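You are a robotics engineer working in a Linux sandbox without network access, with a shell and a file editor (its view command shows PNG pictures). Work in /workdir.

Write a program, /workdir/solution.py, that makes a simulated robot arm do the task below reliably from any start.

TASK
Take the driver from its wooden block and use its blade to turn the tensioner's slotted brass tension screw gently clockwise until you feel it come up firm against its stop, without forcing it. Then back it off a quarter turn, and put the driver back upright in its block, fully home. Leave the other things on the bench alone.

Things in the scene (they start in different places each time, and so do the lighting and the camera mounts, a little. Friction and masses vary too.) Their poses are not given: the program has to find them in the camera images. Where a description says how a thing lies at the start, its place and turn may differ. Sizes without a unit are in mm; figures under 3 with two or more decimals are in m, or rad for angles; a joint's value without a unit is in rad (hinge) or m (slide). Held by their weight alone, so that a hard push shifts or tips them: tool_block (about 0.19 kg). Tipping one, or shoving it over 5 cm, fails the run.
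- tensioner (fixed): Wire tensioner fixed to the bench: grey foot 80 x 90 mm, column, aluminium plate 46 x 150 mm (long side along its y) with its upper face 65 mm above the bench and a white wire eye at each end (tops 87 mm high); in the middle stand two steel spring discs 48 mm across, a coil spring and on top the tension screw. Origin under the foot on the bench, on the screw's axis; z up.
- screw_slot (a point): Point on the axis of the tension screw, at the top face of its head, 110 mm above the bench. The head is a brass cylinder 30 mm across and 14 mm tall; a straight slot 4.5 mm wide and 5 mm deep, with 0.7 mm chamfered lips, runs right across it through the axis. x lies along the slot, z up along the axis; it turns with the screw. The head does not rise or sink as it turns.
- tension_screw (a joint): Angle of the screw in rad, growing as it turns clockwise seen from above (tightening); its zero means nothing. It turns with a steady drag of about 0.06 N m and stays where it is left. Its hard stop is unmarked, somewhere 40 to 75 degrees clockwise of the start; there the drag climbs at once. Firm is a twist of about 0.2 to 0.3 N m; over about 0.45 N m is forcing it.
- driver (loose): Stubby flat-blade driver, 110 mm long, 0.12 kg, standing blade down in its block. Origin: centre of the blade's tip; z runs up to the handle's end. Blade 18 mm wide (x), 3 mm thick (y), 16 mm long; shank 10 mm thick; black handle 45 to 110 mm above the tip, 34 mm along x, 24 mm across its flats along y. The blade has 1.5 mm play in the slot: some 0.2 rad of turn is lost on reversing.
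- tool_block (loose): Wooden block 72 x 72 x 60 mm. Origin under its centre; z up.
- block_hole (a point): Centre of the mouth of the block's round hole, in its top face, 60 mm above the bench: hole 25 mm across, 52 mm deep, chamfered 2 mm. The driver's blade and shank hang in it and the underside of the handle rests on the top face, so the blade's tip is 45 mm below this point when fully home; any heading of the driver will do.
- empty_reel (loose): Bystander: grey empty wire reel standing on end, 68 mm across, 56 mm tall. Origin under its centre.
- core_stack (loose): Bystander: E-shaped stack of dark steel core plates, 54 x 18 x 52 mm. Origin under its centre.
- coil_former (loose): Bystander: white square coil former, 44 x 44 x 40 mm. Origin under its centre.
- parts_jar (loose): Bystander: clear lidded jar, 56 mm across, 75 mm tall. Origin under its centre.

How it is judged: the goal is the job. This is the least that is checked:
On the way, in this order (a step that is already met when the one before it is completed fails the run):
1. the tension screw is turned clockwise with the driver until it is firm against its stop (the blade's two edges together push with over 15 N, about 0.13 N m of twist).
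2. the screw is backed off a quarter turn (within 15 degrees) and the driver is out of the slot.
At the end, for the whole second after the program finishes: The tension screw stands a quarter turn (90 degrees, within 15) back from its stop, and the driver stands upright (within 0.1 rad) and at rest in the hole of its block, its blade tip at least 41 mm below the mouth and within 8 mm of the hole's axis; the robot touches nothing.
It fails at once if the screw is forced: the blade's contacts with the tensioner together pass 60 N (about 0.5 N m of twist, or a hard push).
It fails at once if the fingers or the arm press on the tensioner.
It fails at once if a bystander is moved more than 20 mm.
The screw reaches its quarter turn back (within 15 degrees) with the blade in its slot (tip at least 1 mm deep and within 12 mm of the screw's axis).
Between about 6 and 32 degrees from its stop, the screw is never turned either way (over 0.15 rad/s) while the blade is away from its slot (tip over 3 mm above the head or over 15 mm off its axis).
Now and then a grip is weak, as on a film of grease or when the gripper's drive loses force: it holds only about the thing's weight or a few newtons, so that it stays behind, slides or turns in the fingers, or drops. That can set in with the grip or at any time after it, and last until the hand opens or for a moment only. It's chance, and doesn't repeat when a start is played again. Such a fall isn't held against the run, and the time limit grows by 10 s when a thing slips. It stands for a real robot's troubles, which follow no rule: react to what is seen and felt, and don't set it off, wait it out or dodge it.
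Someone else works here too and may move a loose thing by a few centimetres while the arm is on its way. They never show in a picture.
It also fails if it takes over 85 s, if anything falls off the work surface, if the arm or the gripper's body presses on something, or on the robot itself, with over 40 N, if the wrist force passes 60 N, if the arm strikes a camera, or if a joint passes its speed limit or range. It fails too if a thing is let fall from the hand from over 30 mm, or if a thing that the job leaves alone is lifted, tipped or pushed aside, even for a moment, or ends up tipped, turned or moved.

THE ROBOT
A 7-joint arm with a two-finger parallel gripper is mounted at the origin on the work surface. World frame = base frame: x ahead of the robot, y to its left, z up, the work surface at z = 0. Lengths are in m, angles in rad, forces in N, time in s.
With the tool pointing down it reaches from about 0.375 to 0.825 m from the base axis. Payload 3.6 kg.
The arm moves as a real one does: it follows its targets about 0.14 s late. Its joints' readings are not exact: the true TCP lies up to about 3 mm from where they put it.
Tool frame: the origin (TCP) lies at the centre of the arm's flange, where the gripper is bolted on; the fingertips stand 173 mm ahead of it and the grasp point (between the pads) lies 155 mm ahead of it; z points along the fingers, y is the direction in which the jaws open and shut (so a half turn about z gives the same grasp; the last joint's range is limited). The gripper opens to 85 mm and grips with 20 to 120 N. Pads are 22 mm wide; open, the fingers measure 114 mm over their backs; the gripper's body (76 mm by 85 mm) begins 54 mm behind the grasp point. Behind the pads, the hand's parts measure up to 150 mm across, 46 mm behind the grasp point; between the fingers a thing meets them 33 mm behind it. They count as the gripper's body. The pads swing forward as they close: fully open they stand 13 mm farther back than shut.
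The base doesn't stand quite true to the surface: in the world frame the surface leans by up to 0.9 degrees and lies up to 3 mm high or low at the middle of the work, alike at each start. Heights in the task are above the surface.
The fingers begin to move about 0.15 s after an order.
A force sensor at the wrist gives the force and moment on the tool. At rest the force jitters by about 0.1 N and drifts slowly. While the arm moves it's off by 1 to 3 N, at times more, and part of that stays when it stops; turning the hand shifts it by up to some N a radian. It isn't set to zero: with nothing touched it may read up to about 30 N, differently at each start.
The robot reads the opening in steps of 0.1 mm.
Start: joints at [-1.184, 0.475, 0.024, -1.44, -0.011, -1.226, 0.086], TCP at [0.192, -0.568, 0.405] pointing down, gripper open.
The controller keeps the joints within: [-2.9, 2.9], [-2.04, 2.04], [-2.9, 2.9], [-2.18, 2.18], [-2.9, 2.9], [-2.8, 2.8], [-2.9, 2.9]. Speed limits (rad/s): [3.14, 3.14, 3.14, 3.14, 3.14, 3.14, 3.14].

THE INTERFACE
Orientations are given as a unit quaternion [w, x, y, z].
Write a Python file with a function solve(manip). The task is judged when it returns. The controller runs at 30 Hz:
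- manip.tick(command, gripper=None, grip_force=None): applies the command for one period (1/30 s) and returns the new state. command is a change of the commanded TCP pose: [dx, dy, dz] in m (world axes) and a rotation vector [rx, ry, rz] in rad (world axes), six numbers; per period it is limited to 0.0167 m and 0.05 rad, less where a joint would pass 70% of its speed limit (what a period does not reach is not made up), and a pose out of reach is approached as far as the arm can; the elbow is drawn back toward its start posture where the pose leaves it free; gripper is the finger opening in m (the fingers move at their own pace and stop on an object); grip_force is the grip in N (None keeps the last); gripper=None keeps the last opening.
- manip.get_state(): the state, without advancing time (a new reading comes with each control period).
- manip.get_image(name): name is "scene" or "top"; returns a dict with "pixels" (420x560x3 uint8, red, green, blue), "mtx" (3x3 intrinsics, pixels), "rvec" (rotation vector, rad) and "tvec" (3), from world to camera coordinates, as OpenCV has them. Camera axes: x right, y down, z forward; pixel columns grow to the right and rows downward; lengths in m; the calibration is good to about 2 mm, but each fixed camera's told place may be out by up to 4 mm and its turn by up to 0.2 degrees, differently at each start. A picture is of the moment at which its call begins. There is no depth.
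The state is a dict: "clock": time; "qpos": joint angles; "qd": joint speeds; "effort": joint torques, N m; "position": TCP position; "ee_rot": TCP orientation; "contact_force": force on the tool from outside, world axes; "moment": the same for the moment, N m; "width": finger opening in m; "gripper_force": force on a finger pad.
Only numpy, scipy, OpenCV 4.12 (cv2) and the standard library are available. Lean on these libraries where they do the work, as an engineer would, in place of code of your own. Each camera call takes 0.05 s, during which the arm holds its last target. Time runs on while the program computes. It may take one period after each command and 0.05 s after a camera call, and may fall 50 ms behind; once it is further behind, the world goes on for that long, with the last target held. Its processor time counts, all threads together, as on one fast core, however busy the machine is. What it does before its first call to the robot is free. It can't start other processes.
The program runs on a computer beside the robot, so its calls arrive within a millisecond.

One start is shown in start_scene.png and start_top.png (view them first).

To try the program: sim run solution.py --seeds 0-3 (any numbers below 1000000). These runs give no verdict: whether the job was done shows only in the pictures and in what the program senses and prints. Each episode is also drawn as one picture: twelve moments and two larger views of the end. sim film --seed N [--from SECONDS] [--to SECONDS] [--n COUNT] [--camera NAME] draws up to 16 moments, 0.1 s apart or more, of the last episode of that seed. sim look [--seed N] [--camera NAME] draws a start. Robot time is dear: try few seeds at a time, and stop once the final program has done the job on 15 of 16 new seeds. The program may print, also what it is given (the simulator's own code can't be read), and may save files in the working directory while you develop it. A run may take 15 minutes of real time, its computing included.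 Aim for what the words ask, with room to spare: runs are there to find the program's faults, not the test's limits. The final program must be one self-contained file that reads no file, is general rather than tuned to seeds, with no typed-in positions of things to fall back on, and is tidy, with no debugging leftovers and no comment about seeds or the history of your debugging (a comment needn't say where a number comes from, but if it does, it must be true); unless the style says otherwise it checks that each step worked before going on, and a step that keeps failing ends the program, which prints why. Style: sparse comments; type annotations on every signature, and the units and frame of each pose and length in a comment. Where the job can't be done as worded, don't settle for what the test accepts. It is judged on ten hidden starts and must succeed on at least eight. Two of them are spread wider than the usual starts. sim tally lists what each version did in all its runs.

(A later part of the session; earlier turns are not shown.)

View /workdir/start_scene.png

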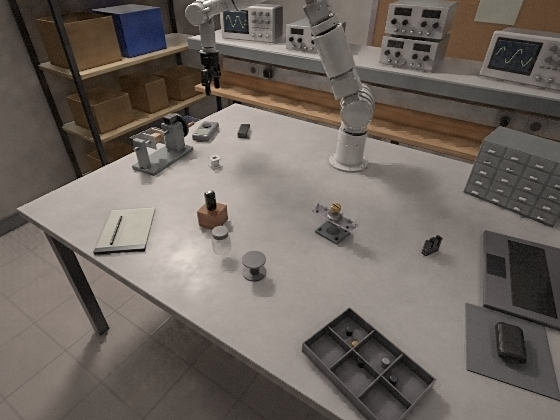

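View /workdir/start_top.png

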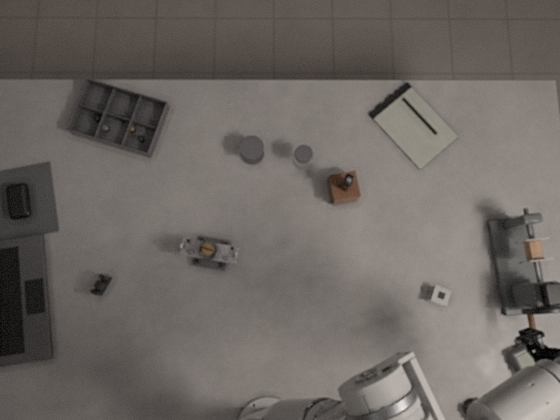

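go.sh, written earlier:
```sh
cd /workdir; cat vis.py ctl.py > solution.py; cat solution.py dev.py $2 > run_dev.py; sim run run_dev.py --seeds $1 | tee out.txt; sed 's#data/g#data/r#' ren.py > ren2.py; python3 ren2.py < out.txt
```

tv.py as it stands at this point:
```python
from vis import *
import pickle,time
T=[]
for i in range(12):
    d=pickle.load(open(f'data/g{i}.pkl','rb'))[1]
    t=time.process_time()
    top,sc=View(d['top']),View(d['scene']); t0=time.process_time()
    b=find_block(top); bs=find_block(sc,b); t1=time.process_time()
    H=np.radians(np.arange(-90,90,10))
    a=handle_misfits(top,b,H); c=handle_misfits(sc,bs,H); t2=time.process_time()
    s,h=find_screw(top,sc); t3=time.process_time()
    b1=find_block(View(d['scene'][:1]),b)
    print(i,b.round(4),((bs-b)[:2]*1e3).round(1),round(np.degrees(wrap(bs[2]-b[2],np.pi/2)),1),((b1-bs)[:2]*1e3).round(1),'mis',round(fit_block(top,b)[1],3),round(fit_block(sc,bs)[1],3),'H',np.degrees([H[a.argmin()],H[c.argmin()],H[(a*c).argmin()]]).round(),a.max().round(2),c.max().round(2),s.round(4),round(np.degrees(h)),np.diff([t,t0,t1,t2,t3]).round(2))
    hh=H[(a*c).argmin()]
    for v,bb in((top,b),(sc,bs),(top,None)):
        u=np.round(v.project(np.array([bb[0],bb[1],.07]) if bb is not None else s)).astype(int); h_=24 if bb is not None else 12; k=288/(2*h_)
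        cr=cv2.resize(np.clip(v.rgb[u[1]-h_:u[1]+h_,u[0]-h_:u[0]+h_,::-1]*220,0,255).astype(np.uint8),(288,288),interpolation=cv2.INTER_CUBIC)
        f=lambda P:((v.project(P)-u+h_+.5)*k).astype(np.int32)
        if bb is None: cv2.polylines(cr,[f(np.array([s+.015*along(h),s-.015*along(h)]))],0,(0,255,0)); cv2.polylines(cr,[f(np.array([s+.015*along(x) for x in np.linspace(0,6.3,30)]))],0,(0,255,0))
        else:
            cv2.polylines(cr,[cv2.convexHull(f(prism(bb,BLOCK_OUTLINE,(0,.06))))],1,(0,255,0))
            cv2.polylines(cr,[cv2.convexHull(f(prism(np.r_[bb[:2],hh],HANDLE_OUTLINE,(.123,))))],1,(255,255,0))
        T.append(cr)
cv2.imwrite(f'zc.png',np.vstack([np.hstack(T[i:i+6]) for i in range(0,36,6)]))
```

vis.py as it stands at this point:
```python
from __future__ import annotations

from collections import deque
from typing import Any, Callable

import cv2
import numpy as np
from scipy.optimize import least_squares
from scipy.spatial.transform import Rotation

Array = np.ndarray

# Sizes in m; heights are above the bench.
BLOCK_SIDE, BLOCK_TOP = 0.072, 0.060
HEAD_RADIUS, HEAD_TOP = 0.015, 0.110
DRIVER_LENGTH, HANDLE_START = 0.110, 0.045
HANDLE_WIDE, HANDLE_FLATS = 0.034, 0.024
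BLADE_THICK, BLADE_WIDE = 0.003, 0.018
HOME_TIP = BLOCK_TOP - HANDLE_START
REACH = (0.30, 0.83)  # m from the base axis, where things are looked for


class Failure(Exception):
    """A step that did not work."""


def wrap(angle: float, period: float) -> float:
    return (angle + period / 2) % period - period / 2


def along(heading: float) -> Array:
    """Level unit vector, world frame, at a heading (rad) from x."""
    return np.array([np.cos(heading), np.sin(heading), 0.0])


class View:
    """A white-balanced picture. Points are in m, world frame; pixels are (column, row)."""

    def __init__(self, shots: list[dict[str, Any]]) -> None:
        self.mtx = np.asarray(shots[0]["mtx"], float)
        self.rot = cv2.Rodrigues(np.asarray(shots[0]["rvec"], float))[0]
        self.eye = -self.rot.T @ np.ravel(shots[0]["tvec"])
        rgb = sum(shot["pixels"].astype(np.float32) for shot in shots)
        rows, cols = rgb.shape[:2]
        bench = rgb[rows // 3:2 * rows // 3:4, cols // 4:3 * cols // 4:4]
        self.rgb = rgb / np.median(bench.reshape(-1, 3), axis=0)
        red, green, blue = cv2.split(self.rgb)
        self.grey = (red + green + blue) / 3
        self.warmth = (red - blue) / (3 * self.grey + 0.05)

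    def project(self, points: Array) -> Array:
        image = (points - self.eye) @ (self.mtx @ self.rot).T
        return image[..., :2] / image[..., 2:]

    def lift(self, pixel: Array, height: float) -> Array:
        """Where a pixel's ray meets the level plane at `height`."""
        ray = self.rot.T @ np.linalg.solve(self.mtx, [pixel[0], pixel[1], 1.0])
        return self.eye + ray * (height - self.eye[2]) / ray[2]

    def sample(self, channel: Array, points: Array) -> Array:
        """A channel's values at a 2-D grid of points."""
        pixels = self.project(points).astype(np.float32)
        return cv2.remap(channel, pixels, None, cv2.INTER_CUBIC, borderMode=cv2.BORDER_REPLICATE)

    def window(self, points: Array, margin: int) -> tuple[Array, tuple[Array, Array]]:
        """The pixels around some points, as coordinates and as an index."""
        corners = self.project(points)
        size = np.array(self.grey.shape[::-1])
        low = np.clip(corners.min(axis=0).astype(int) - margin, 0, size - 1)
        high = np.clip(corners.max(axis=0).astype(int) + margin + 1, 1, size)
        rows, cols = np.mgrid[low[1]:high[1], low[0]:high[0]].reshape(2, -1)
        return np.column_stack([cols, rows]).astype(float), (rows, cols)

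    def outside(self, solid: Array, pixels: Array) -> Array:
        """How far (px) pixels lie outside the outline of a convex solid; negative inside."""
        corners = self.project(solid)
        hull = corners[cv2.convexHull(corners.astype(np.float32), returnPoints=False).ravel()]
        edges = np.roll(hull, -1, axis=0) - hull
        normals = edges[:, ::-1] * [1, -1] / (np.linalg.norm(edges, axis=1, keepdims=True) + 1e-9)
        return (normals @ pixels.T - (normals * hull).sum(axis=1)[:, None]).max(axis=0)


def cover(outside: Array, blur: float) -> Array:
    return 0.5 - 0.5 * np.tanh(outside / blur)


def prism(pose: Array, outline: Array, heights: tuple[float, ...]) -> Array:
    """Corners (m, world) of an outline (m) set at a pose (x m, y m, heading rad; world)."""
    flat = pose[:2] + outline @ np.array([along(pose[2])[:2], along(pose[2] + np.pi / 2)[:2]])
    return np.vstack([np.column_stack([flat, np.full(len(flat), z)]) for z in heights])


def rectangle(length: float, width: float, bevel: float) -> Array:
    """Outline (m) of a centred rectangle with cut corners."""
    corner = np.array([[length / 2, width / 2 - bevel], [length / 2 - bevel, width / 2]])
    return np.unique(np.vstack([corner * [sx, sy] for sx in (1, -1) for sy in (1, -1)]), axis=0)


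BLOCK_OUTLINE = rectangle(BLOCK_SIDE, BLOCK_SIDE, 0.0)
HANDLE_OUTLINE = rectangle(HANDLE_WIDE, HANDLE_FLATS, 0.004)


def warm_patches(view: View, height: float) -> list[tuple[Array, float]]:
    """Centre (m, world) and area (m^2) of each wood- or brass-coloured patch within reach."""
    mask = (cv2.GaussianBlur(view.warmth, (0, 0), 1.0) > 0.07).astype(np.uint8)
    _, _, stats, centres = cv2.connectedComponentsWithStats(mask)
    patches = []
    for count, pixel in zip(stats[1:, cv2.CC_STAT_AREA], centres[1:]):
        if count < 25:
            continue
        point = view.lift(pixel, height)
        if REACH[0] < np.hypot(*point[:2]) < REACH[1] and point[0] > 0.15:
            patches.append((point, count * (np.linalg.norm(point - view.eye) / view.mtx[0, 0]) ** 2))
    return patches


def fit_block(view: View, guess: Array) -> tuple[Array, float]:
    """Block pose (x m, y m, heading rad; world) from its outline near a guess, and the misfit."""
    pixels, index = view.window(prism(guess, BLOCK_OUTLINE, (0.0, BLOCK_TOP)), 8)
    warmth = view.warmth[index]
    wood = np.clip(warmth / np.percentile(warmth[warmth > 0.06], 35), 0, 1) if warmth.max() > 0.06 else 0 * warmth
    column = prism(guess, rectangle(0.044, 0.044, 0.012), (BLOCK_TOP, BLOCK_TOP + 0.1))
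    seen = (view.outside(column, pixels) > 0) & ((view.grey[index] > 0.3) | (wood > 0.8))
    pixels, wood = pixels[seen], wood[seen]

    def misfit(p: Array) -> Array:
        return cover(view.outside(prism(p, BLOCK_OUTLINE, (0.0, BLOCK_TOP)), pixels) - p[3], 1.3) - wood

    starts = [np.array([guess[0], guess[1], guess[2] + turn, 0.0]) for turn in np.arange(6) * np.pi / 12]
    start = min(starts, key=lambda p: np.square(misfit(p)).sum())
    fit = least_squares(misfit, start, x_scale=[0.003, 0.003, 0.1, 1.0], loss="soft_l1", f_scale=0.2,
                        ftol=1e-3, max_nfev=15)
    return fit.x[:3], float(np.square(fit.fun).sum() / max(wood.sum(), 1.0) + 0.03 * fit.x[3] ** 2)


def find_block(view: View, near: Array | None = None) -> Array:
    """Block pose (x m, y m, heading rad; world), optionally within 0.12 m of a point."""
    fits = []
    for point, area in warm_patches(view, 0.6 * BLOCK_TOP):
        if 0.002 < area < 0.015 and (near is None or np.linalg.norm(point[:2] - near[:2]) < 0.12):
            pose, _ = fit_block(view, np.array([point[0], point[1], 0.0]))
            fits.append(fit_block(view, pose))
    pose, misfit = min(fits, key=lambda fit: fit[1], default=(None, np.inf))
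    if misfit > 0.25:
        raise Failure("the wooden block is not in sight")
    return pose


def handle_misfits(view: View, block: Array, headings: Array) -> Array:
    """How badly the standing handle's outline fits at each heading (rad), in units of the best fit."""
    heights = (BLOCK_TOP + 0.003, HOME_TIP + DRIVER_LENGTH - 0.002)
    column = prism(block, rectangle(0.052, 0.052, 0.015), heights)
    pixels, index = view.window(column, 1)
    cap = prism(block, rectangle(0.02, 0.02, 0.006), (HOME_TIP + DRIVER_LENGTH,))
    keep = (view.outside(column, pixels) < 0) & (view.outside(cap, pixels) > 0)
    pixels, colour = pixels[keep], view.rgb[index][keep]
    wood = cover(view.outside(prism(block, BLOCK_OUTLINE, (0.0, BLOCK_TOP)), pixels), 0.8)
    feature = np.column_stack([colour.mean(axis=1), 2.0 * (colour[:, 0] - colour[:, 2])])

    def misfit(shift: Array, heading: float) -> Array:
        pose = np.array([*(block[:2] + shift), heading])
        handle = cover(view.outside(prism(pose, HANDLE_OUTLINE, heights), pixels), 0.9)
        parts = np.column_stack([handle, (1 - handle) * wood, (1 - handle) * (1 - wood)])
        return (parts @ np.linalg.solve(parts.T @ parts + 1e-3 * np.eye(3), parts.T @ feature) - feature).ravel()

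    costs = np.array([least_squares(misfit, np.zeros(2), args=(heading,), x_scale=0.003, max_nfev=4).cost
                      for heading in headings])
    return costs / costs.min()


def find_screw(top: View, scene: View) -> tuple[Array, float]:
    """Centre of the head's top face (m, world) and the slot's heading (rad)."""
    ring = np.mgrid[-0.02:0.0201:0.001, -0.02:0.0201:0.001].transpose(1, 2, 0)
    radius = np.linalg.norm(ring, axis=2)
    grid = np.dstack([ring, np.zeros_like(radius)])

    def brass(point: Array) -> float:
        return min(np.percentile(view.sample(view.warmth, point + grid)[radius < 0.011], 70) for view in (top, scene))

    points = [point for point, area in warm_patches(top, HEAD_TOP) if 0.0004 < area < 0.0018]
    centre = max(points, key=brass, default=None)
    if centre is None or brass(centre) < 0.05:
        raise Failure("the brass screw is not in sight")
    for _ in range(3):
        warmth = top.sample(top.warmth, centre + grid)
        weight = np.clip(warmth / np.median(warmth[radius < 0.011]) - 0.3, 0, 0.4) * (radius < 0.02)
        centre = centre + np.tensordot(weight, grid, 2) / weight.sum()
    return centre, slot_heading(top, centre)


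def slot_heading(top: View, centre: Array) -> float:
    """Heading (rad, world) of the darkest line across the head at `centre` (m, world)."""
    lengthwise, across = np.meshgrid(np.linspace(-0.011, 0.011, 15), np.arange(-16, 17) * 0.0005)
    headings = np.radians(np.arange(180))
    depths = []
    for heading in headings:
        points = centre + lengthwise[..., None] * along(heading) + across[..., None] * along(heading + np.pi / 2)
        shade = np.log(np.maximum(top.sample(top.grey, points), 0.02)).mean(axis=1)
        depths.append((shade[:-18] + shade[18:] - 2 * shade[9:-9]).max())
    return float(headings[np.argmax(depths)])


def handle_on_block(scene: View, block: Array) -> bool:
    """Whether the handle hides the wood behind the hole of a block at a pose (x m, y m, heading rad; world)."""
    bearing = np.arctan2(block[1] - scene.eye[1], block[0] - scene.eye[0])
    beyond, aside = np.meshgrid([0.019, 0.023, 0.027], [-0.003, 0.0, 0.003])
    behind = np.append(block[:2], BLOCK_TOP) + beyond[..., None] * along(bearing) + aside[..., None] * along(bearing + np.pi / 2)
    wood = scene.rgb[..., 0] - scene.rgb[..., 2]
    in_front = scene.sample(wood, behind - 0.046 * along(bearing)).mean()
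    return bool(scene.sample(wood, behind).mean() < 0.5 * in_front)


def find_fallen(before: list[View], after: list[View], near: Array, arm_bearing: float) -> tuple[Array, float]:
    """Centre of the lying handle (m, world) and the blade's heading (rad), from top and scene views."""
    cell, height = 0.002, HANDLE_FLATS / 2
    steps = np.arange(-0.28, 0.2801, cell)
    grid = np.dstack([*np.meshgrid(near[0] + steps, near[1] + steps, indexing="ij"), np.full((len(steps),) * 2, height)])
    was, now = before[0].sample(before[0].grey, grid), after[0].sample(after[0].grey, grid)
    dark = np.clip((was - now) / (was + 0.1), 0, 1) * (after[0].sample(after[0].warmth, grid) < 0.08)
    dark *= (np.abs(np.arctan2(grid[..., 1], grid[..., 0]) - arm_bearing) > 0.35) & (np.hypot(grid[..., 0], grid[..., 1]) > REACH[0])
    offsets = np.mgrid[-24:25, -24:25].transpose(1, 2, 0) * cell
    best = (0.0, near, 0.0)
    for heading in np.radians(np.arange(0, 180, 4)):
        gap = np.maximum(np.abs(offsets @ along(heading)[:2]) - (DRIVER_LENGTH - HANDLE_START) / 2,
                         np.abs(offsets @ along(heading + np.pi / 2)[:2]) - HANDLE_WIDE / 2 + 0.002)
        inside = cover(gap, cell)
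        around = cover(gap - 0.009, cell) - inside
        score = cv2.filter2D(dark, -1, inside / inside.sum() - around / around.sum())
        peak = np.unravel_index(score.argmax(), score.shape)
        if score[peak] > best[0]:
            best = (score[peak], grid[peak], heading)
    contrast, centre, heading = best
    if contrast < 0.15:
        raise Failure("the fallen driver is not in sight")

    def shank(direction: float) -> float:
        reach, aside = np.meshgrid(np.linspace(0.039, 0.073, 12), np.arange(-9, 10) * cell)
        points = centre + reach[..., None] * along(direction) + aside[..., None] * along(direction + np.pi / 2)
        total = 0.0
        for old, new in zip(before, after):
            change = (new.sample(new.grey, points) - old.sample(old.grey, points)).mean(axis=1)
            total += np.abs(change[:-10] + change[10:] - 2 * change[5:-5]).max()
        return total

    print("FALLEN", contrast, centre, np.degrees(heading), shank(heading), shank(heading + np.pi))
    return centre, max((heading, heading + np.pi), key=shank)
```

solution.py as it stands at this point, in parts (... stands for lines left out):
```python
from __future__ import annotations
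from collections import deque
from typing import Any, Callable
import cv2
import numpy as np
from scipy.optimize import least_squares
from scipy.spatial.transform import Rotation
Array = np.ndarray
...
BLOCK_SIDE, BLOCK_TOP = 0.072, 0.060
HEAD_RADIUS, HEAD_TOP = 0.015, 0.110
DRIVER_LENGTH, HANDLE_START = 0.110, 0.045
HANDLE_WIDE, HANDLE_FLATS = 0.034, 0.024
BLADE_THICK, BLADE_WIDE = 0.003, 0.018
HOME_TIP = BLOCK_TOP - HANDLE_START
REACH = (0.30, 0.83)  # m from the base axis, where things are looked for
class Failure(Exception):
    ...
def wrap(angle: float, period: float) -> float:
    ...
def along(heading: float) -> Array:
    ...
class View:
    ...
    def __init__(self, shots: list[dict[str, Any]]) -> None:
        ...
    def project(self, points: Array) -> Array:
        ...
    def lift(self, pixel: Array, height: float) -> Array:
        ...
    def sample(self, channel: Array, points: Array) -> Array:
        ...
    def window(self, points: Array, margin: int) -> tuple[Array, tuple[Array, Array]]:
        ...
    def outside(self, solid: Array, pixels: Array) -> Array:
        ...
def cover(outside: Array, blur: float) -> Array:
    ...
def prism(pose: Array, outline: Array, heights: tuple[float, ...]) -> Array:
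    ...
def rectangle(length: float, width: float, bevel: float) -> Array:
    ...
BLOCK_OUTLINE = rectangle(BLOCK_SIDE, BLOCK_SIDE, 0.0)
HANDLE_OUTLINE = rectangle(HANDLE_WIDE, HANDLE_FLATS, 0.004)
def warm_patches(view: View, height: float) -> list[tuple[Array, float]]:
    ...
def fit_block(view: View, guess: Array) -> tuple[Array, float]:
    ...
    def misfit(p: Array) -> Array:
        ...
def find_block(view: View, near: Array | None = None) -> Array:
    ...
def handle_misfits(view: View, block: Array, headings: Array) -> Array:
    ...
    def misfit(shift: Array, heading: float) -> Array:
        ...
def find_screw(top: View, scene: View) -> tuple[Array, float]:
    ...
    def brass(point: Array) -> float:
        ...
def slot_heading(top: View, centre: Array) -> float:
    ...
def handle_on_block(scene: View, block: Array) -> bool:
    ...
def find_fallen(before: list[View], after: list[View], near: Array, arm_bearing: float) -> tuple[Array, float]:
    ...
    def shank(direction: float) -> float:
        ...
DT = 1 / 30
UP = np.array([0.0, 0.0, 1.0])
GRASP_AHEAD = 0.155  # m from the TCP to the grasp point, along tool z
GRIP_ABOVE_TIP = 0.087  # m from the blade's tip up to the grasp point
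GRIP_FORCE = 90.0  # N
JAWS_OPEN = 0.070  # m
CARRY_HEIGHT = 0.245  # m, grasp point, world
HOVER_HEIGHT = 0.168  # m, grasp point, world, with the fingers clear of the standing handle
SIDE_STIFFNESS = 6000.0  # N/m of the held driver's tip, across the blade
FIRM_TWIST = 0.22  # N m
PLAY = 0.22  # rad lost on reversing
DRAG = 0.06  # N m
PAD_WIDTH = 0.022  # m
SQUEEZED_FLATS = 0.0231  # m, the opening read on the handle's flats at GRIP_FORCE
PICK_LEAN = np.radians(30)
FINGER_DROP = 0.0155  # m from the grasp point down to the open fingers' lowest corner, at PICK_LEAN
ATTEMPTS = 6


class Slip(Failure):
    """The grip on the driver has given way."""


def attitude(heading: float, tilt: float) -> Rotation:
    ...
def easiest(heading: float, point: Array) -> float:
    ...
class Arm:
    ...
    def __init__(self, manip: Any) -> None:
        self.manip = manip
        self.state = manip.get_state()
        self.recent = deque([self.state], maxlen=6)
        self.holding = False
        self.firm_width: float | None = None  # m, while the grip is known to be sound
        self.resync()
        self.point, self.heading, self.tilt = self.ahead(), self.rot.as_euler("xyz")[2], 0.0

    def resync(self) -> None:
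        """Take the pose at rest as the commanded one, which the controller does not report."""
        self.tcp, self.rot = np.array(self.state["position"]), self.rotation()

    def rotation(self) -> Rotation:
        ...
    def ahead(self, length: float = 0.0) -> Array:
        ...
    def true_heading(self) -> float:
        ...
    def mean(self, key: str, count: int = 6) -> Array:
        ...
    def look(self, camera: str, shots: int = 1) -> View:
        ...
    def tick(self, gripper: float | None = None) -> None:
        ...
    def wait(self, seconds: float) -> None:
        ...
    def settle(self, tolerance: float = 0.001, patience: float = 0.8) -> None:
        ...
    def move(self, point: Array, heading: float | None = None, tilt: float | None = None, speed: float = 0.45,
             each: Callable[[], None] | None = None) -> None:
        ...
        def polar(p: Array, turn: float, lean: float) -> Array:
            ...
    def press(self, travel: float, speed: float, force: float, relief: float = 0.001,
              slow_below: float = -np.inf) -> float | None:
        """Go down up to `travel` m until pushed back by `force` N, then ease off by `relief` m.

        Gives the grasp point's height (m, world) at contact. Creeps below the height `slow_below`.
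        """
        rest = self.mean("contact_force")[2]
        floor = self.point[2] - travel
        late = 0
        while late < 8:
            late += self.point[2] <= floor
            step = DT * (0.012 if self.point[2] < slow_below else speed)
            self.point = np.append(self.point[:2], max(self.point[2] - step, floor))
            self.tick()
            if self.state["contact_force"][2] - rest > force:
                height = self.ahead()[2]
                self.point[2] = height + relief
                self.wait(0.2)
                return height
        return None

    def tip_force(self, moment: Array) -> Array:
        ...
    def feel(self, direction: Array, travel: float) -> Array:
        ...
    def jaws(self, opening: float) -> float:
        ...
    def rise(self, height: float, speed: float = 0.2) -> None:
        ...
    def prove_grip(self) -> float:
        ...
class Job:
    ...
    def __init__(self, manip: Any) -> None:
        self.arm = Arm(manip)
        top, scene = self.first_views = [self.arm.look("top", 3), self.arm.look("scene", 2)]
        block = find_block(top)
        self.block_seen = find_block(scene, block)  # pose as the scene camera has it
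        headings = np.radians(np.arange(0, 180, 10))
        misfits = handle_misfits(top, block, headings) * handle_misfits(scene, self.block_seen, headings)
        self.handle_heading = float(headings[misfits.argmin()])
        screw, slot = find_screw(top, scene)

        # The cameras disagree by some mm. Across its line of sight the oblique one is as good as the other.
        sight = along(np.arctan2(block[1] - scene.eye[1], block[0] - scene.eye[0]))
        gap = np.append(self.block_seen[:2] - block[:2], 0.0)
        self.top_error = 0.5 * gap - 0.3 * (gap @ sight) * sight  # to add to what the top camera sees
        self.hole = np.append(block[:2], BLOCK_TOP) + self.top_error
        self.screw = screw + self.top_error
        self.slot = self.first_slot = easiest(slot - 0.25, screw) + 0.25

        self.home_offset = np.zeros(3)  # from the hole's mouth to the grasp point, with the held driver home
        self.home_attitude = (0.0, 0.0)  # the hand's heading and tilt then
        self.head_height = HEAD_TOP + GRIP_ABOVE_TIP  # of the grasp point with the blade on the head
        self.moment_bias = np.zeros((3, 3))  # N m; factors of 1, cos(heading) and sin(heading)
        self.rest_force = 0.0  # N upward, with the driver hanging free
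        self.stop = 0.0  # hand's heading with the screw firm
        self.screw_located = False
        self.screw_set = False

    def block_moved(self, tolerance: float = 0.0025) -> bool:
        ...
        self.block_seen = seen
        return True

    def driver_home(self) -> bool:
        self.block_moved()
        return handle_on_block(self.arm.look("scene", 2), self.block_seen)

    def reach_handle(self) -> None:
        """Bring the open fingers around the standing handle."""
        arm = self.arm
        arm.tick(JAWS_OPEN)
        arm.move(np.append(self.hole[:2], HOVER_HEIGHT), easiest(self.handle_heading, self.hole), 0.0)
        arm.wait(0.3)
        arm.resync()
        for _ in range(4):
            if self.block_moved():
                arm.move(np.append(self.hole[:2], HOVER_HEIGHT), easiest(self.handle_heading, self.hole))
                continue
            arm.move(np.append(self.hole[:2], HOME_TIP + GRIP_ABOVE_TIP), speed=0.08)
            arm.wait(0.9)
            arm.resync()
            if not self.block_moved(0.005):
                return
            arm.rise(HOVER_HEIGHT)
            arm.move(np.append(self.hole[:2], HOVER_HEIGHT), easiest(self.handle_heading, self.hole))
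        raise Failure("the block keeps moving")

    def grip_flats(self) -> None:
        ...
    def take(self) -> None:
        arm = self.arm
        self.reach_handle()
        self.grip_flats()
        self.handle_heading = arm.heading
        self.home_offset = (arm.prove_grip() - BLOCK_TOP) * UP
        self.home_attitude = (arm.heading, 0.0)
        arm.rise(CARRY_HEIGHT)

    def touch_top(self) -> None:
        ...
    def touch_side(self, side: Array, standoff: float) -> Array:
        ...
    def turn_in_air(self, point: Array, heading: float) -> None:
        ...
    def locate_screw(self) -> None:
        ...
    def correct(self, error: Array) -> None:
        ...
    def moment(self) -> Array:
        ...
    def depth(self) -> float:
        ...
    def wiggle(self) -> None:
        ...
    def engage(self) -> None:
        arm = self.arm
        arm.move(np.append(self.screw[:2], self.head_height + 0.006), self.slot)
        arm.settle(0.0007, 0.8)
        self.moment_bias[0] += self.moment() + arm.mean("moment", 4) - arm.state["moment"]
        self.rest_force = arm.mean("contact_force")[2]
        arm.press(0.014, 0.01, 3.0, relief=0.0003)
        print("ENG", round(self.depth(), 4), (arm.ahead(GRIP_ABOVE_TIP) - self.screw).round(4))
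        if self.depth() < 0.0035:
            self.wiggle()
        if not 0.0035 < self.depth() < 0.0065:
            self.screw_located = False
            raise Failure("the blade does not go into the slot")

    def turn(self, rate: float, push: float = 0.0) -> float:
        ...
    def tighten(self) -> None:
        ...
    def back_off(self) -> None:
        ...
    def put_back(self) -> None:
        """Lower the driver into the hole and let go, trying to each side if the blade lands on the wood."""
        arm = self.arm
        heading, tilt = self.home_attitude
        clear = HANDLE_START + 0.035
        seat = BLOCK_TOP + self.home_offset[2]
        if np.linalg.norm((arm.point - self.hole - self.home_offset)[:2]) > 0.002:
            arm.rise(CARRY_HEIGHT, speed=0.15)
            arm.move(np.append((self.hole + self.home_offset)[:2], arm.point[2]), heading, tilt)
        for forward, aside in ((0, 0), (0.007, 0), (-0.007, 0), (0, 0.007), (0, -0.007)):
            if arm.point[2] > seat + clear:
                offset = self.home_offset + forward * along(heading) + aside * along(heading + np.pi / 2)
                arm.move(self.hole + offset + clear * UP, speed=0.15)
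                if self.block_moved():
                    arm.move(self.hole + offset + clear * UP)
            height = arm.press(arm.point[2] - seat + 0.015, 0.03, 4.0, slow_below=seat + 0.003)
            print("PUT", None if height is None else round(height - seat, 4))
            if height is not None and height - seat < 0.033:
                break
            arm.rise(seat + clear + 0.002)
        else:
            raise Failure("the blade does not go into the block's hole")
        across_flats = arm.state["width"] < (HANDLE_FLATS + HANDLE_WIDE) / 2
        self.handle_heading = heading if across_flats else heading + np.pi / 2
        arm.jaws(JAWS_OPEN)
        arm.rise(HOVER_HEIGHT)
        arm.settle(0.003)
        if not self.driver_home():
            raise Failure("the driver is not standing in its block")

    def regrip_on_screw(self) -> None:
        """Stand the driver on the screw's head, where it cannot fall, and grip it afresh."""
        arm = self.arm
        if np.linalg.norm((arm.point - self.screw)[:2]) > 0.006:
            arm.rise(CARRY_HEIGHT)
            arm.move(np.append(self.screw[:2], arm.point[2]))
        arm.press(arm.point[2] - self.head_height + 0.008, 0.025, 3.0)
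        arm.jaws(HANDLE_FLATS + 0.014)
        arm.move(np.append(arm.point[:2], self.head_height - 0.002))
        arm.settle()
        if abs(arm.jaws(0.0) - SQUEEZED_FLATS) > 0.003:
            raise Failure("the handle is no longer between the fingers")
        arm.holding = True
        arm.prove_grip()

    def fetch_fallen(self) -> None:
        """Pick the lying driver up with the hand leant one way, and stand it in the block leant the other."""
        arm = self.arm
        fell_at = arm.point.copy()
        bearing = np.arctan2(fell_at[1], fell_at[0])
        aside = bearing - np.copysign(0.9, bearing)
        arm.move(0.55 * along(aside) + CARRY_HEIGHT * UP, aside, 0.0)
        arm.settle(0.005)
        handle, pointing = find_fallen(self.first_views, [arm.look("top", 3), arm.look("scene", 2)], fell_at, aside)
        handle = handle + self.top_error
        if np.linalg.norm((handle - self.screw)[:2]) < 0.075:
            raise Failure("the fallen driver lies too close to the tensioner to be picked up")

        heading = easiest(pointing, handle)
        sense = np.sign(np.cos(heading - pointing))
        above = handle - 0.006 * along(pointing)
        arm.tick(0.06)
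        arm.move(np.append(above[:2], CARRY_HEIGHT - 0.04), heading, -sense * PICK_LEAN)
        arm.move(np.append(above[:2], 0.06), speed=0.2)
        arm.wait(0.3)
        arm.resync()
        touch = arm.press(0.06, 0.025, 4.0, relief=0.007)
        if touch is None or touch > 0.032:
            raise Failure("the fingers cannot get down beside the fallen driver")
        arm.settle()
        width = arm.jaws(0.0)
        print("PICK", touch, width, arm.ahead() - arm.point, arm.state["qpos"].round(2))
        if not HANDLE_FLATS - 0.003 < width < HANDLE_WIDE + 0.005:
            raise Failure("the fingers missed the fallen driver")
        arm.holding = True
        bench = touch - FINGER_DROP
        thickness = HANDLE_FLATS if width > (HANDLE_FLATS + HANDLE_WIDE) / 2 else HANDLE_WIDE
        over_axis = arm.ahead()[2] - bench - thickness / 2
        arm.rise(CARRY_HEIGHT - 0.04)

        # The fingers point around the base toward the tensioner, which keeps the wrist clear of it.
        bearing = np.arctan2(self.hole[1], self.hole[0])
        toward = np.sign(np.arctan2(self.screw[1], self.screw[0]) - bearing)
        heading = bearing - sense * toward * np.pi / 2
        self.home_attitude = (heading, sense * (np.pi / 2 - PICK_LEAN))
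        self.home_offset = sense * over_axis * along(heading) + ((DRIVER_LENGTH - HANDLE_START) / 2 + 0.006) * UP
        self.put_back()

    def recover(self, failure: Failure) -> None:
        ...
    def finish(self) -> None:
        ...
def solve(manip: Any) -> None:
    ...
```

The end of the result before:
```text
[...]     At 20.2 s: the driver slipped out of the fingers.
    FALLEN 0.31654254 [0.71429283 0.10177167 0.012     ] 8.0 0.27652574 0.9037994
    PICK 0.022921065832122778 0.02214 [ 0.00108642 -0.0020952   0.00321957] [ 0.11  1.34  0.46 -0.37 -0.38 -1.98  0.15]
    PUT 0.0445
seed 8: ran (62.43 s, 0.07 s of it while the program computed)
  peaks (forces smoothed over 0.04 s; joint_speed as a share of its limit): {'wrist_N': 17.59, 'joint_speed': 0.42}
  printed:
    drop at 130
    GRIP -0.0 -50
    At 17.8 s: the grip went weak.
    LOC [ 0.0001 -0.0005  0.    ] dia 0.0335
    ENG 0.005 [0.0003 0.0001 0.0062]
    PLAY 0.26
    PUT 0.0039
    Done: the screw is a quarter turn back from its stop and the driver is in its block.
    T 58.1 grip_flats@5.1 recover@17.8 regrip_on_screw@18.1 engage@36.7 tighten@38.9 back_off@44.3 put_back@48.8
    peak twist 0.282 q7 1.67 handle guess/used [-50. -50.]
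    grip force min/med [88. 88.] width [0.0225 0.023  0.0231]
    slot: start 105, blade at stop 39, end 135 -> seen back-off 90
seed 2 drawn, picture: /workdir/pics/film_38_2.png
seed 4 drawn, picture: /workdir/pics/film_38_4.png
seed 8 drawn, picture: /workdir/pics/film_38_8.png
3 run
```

```bash
cd /workdir; sim film --seed 4 --from 19.5 --to 38 --n 16; python3 pl.py data/r4.pkl 19 39; python3 - <<'E'
import pickle,numpy as np,cv2
log,ims=pickle.load(open(f'data/r4.pkl','rb'))
print([(round(t,1),c) for t,c,_ in ims])
from vis import *
T=[]
for t,c,im in ims[5:]:
    v=View([im]); p=np.array([.71,.1,0.01]) if t<30 else np.array([.633,-.19,.1]); u=np.round(v.project(p)).astype(int); h=50
    T.append(cv2.resize(np.clip(v.rgb[u[1]-h:u[1]+h,u[0]-h:u[0]+h,::-1]**.7*230,0,255).astype(np.uint8),(400,400),interpolation=cv2.INTER_CUBIC))
cv2.imwrite('zc.png',np.hstack(T[-4:]))
E
```

View /workdir/pics/film_38_4.png

View /workdir/pl.png

View /workdir/zc.png

```text
picture: /workdir/pics/part_1_4.png
[(0.0, 'top'), (0.0, 'scene'), (2.9, 'scene'), (5.1, 'scene'), (21.7, 'scene'), (21.7, 'scene'), (24.2, 'top'), (24.2, 'scene'), (37.4, 'scene')]
```

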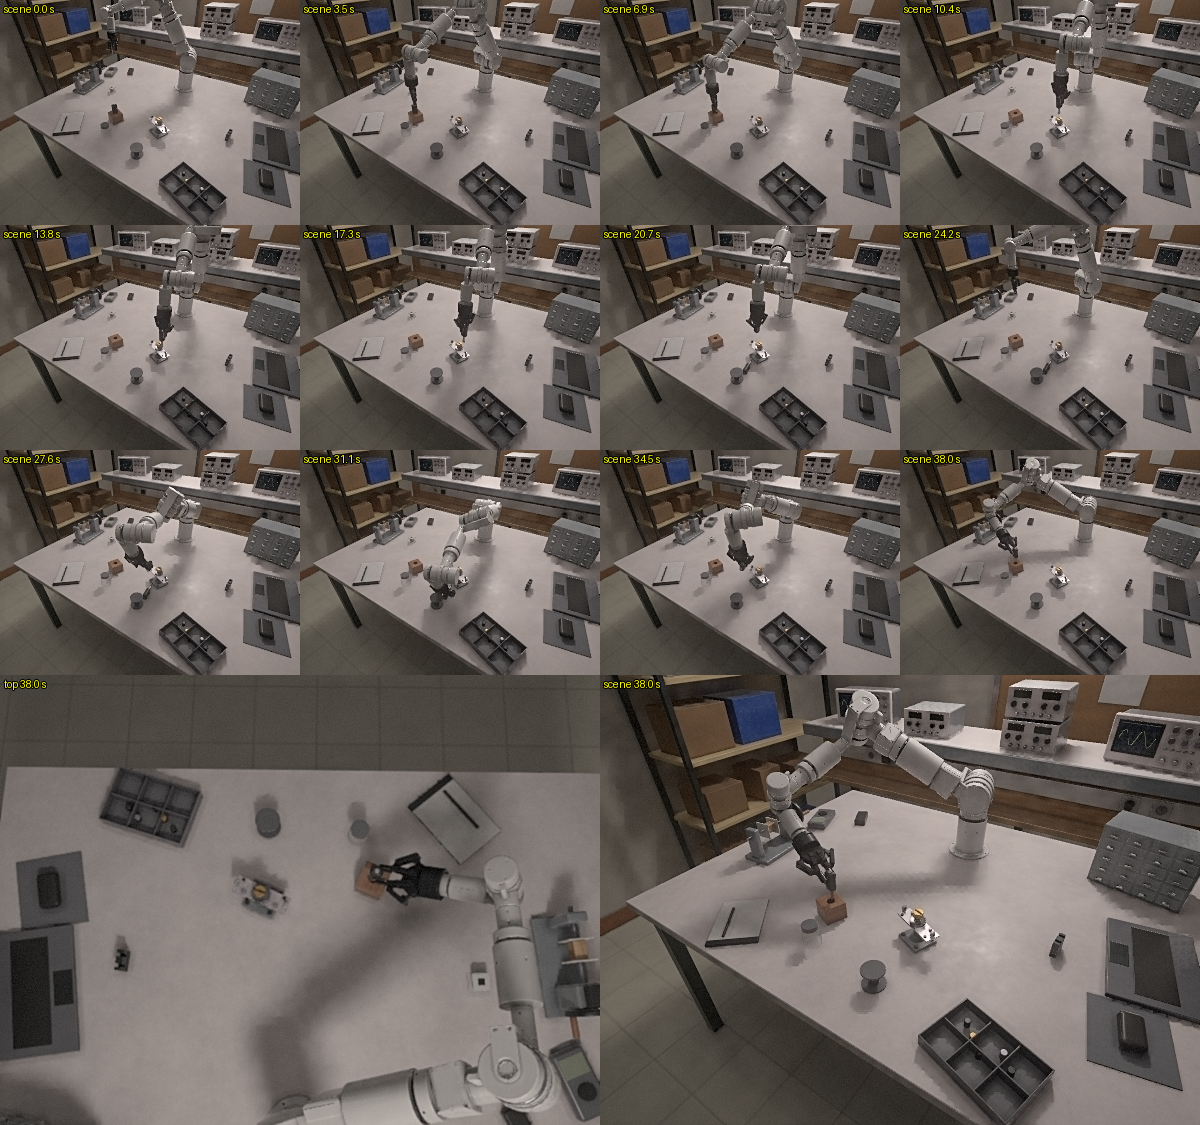

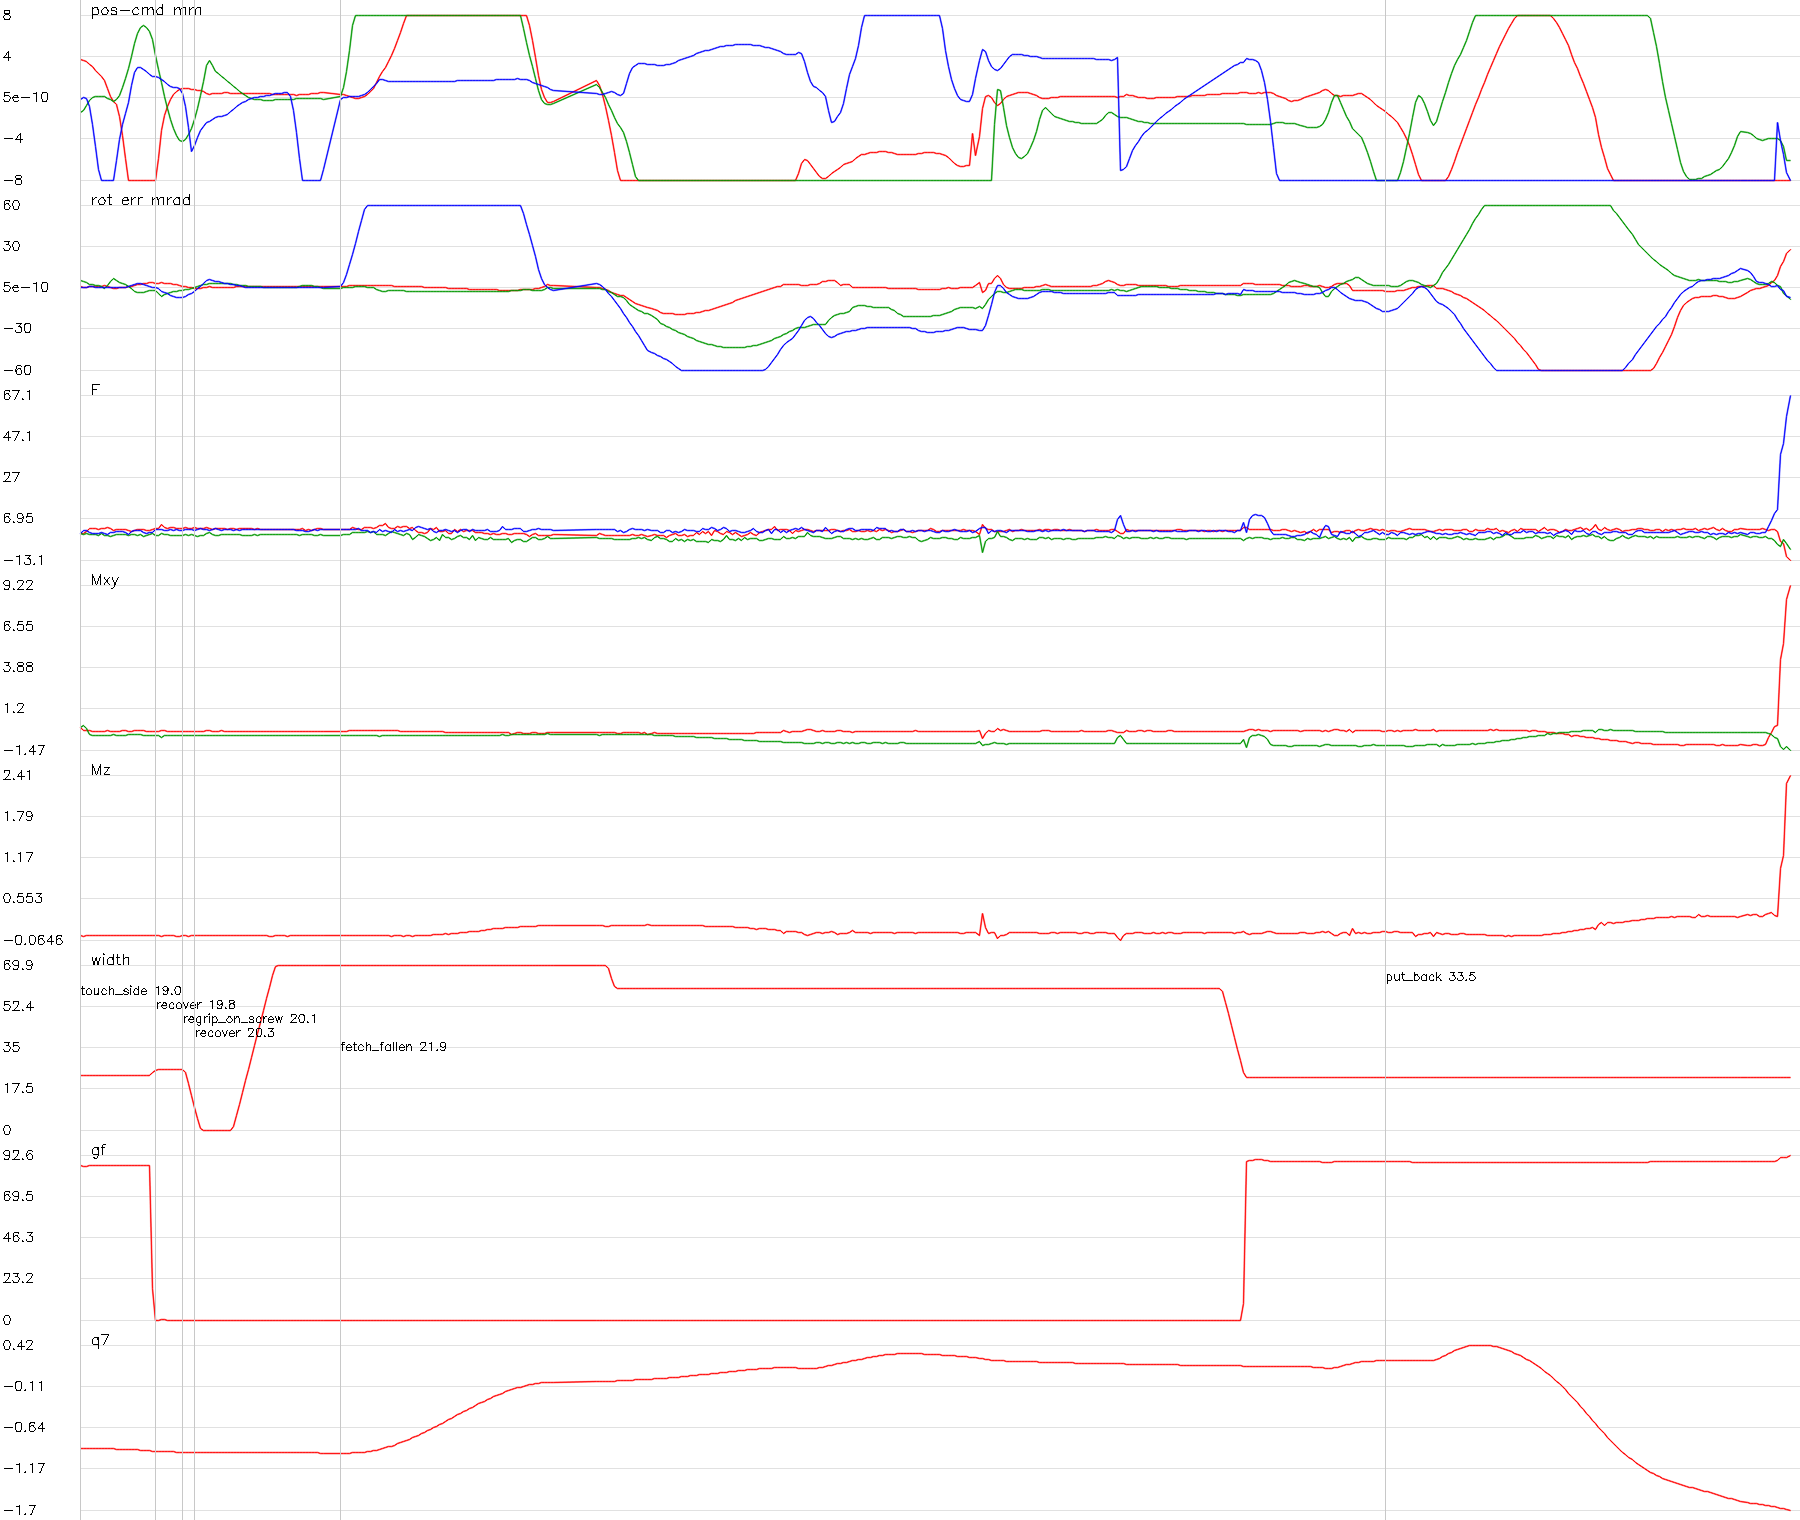

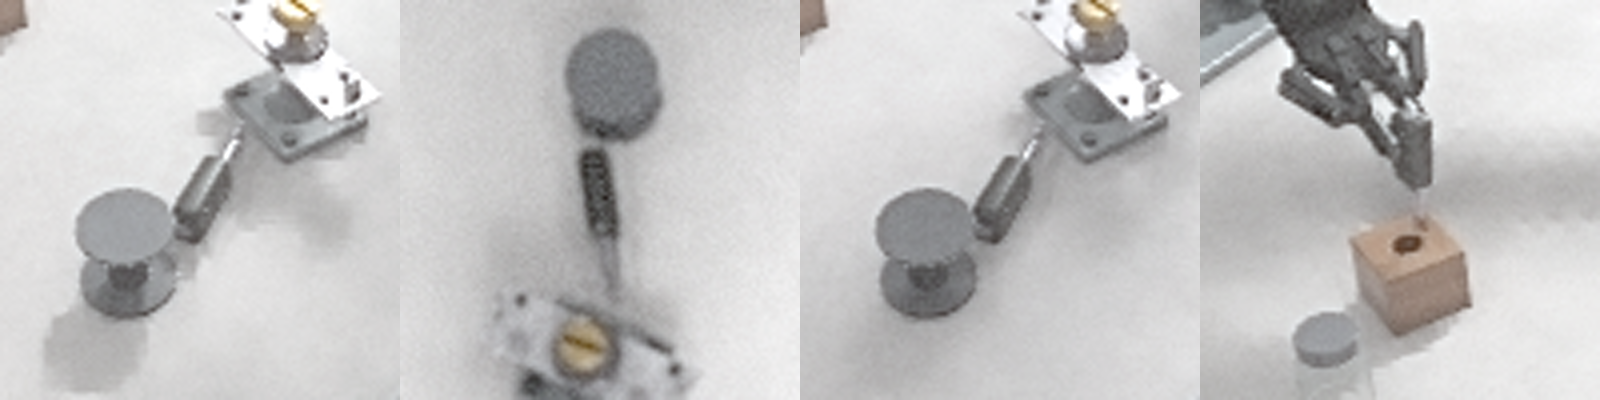

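```bash
cd /workdir; python3 - <<'E'
import re
s=open('ctl.py').read()
def rep(a,b):
    global s
    assert s.count(a)==1,(a,s.count(a)); s=s.replace(a,b)
s=re.sub(r'\n *print\("(GRIP|LOC|WIGGLE|ENG|PLAY|PUT|PICK)".*','',s)
rep('''        self.resync()
        self.point, self.heading, self.tilt = self.ahead(), self.rot.as_euler("xyz")[2], 0.0

    def resync(self) -> None:
        """Take the pose at rest as the commanded one, which the controller does not report."""
        self.tcp, self.rot = np.array(self.state["position"]), self.rotation()
''','''        self.tcp, self.rot = np.array(self.state["position"]), self.rotation()  # as commanded, world
        self.point, self.heading, self.tilt = self.ahead(), self.rot.as_euler("xyz")[2], 0.0

    def realign(self, rest: float) -> None:
        """Rest `rest` s and make up for the offset from the commanded pose, which the controller does not report."""
        self.wait(rest)
        goal = (self.point, self.heading, self.tilt)
        self.tcp, self.rot = np.array(self.state["position"]), self.rotation()
        self.point, self.heading, self.tilt = self.ahead(), self.true_heading(), self.rot.as_euler("xyz")[1]
        self.move(*goal)
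''')
rep("        arm.wait(0.3)\n        arm.resync()\n        for _","        arm.realign(0.3)\n        for _")
rep("            arm.wait(0.9)\n            arm.resync()\n","            arm.realign(0.9)\n")
rep("        arm.wait(0.3)\n        arm.resync()\n        touch","        arm.realign(0.4)\n        touch")
rep("                self.point[2] = height + relief\n","                self.point[2] += np.clip(height - self.point[2], 3 * step, 0.008) + relief\n")
rep('''            arm.move(np.append((self.hole + self.home_offset)[:2], arm.point[2]), heading, tilt)
''','''            arm.move(np.append((self.hole + self.home_offset)[:2], arm.point[2]), heading, tilt)
            if tilt:
                arm.realign(0.6)
''')
rep("self.head_height - 0.002))","self.head_height))")
rep('''        fell_at = arm.point.copy()
        bearing = np.arctan2(fell_at[1], fell_at[0])
''','''        if self.lost_at is None:
            self.lost_at = arm.point.copy()
        bearing = np.arctan2(self.lost_at[1], self.lost_at[0])
''')
rep('''        handle, pointing = find_fallen(self.first_views, [arm.look("top", 3), arm.look("scene", 2)], fell_at, aside)
''','''        views = [arm.look("top", 3), arm.look("scene", 2)]
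        handle, pointing = find_fallen(self.first_views, views, self.lost_at, aside)
''')
rep("        arm.holding = True\n        bench =","        arm.holding, self.lost_at = True, None\n        bench =")
rep("        self.screw_located = False\n        self.screw_set","        self.lost_at: Array | None = None  # where the hand was when the driver fell\n        self.screw_located = False\n        self.screw_set")
rep("ATTEMPTS = 6","ATTEMPTS = 8")
open('ctl.py','w').write(s)
s=open('vis.py').read()
s=re.sub(r'\n *print\("FALLEN".*','',s)
open('vis.py','w').write(s)
E
python3 - <<'E'
import pickle,vis
from vis import *
vis.REACH=(.25,.95)
ring = np.mgrid[-0.02:0.0201:0.001, -0.02:0.0201:0.001].transpose(1, 2, 0); radius = np.linalg.norm(ring, axis=2); grid = np.dstack([ring, np.zeros_like(radius)])
for i in range(12):
    d=pickle.load(open(f'data/g{i}.pkl','rb'))[1]; top,sc=View(d['top'][:3]),View(d['scene'][:2])
    print(i,'B',[(round(float(np.hypot(*p[:2])),2),round(float(a),4),round(fit_block(top,fit_block(top,np.r_[p[:2],0])[0])[1],3)) for p,a in warm_patches(top,.036) if a>.0015])
    print('   S',[(round(float(np.hypot(*p[:2])),2),round(float(a),4),[round(float(np.percentile(v.sample(v.warmth,p+grid)[radius<.011],70)),2) for v in(top,sc)]) for p,a in warm_patches(top,.11) if a<.003])
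E
```

```text
0 B [(0.56, 0.0053, 0.015), (0.85, 0.0024, 0.727)]
   S [(0.86, 0.0003, [0.1, -0.0]), (0.55, 0.0008, [0.17, 0.14]), (0.81, 0.0021, [0.12, 0.04]), (0.71, 0.0007, [0.14, 0.08])]
1 B [(0.66, 0.0057, 0.012), (0.84, 0.0027, 0.657)]
   S [(0.85, 0.0003, [0.11, 0.0]), (0.53, 0.0009, [0.19, 0.1]), (0.8, 0.0024, [0.13, 0.12]), (0.7, 0.0007, [0.13, 0.04])]
2 B [(0.59, 0.0055, 0.011), (0.85, 0.0027, 0.65)]
   S [(0.86, 0.0006, [0.15, -0.0]), (0.59, 0.001, [0.18, 0.26]), (0.81, 0.0024, [0.14, 0.05]), (0.71, 0.0007, [0.16, 0.0])]
3 B [(0.53, 0.0046, 0.019), (0.85, 0.0026, 0.663)]
   S [(0.86, 0.0005, [0.12, -0.0]), (0.58, 0.0009, [0.2, 0.16]), (0.81, 0.0023, [0.12, 0.08]), (0.71, 0.0007, [0.12, 0.03])]
4 B [(0.66, 0.005, 0.02), (0.84, 0.0026, 0.726)]
   S [(0.85, 0.0002, [0.09, -0.0]), (0.59, 0.0008, [0.2, 0.18]), (0.81, 0.0023, [0.12, 0.11]), (0.7, 0.0008, [0.11, 0.05])]
5 B [(0.6, 0.005, 0.018), (0.84, 0.0024, 0.703)]
   S [(0.85, 0.0005, [0.12, -0.0]), (0.59, 0.0009, [0.17, 0.2]), (0.81, 0.0021, [0.11, 0.11]), (0.7, 0.0007, [0.1, 0.09])]
6 B [(0.58, 0.0045, 0.014), (0.85, 0.0024, 0.681)]
   S [(0.85, 0.0002, [0.09, -0.0]), (0.81, 0.0021, [0.11, 0.09]), (0.5, 0.0007, [0.15, 0.24]), (0.71, 0.0007, [0.13, 0.07])]
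7 B [(0.52, 0.0047, 0.028), (0.85, 0.0027, 0.731)]
   S [(0.85, 0.0006, [0.15, -0.0]), (0.61, 0.0009, [0.2, 0.15]), (0.81, 0.0024, [0.13, 0.05]), (0.71, 0.0006, [0.13, 0.04])]
8 B [(0.57, 0.0047, 0.023), (0.85, 0.0021, 0.726)]
   S [(0.81, 0.0019, [0.1, 0.07]), (0.54, 0.0009, [0.21, 0.17]), (0.7, 0.0006, [0.1, 0.04])]
9 B [(0.52, 0.0048, 0.019), (0.85, 0.0023, 0.686)]
   S [(0.86, 0.0004, [0.11, -0.0]), (0.69, 0.0008, [0.17, 0.16]), (0.81, 0.002, [0.11, 0.05]), (0.71, 0.0005, [0.11, 0.03])]
10 B [(0.53, 0.005, 0.019), (0.84, 0.0025, 0.688)]
   S [(0.86, 0.0003, [0.09, -0.0]), (0.59, 0.0007, [0.15, 0.14]), (0.81, 0.0023, [0.11, 0.08]), (0.7, 0.0008, [0.12, 0.06])]
11 B [(0.5, 0.0055, 0.014), (0.84, 0.0028, 0.681)]
   S [(0.81, 0.0025, [0.11, 0.14]), (0.5, 0.0009, [0.18, 0.26]), (0.7, 0.001, [0.12, 0.06])]
```

```bash
cd /workdir; python3 - <<'E'
s=open('vis.py').read()
a=s.index("    ring = np.mgrid[-0.02"); b=s.index("    for _ in range(3):\n        warmth")
s=s[:a]+'''    offsets = np.mgrid[-0.03:0.0301:0.001, -0.03:0.0301:0.001].transpose(1, 2, 0)
    radius = np.linalg.norm(offsets, axis=2)
    grid = np.dstack([offsets, np.zeros_like(radius)])
    face, surround = radius < 0.011, radius > 0.024

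    def likeness(point: Array) -> float:
        """High for a yellow disc of the head's size that both cameras see at the head's height."""
        red, green, blue = top.sample(top.rgb, point + grid)[face].mean(axis=0)
        warmth = top.sample(top.warmth, point + grid)
        disc = np.percentile(warmth[face], 20) - np.percentile(warmth[surround], 90)
        oblique = np.percentile(scene.sample(scene.warmth, point + grid)[face], 70)
        return float((disc + 0.5 * min(oblique, 0.1)) * (green - blue) / (red - blue))

    points = [point for point, area in warm_patches(top, HEAD_TOP) if 0.0004 < area < 0.0018]
    centre = max(points, key=likeness, default=None)
    print([(round(float(np.hypot(*p[:2])),2),round(likeness(p),3)) for p in points])
    if centre is None or likeness(centre) < 0.04:
        raise Failure("the brass screw is not in sight")
'''+s[b:]
s=s.replace("np.median(warmth[radius < 0.011])","np.median(warmth[face])").replace("REACH = (0.30, 0.83)","REACH = (0.28, 0.88)")
open('vis.py','w').write(s)
E
python3 - <<'E'
import pickle
from vis import *
for i in range(12):
    d=pickle.load(open(f'data/g{i}.pkl','rb'))[1]; top,sc=View(d['top'][:3]),View(d['scene'][:2]); s,h=find_screw(top,sc); print('   ',s.round(4),round(np.degrees(h)),find_block(top).round(3))
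E
sed -i '/print(\[(round/d' vis.py
cat > h_move.py <<'E'

def HOOK(box,g):
    j=box['j']
    for tag,d in (('reach_handle',[.025,-.025]),('back_off',[-.03,-.02])):
        if box['tag']==tag and tag not in box: box[tag]=1; j.hole[:2]+=d; j.block_seen[:2]+=d
    return g
E
sed -i "s/box\['at'\]=\[45.*%4\]/box['at']=170/" h_drop2.py
bash go.sh 4 h_drop2.py | grep -v "KEY"; bash go.sh 10 h_move.py | grep -v KEY
```

```text
[(0.55, 0.1), (0.71, 0.039)]
    [0.5252 0.154  0.11  ] 56 [ 0.559 -0.019  0.28 ]
[(0.53, 0.101), (0.7, 0.029)]
    [ 0.5009 -0.1839  0.11  ] 100 [0.568 0.342 1.453]
[(0.86, 0.047), (0.59, 0.107), (0.71, 0.029)]
    [0.5387 0.2284 0.11  ] 76 [ 0.572 -0.161  1.041]
[(0.86, 0.04), (0.58, 0.102), (0.71, 0.027)]
    [ 0.5234 -0.2496  0.11  ] 85 [0.523 0.082 1.148]
[(0.59, 0.108), (0.7, 0.016)]
    [0.5848 0.0993 0.11  ] 70 [ 0.633 -0.191  1.165]
[(0.85, 0.054), (0.59, 0.11), (0.7, 0.033)]
    [ 0.5356 -0.2499  0.11  ] 87 [0.536 0.286 1.028]
[(0.5, 0.095), (0.71, 0.031)]
    [0.439  0.2312 0.11  ] 81 [ 0.544 -0.198  1.361]
[(0.85, 0.055), (0.61, 0.11), (0.71, 0.028)]
    [ 0.5721 -0.2012  0.11  ] 72 [0.483 0.194 0.371]
[(0.54, 0.11), (0.7, 0.004)]
    [0.4136 0.345  0.11  ] 105 [ 0.557 -0.135  1.418]
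[(0.69, 0.105), (0.71, 0.026)]
    [ 0.6601 -0.2005  0.11  ] 115 [0.518 0.036 0.51 ]
[(0.59, 0.093), (0.7, 0.026)]
    [0.5666 0.1606 0.11  ] 60 [ 0.438 -0.308  0.409]
[(0.5, 0.11), (0.7, 0.02)]
    [0.4208 0.2641 0.11  ] 73 [ 0.457 -0.195  1.126]
seed 4: stopped at 85.00 s: out of time (85.0 s, 0.25 s of it while the program computed)
  peaks (forces smoothed over 0.04 s; joint_speed as a share of its limit): {'wrist_N': 29.6, 'joint_speed': 0.41}
  printed:
    drop at 170
    At 20.4 s: the grip went weak.
    At 23.4 s: the hand bumped into something.
seed 4 drawn, picture: /workdir/pics/film_39_4.png
1 run
seed 10: ran (46.55 s, 0.07 s of it while the program computed)
  peaks (forces smoothed over 0.04 s; joint_speed as a share of its limit): {'wrist_N': 12.22, 'joint_speed': 0.55}
  printed:
    The block has moved 35 mm.
    The block has moved 36 mm.
    Done: the screw is a quarter turn back from its stop and the driver is in its block.
    T 42.0 grip_flats@6.1 engage@22.0 tighten@24.4 back_off@29.0 put_back@33.6
    peak twist 0.270 q7 1.45 handle guess/used [40. 39.]
    grip force min/med [88. 88.] width [0.0231 0.0231 0.0231]
    slot: start 60, blade at stop 3, end 99 -> seen back-off 89
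seed 10 drawn, picture: /workdir/pics/film_40_10.png
1 run
```

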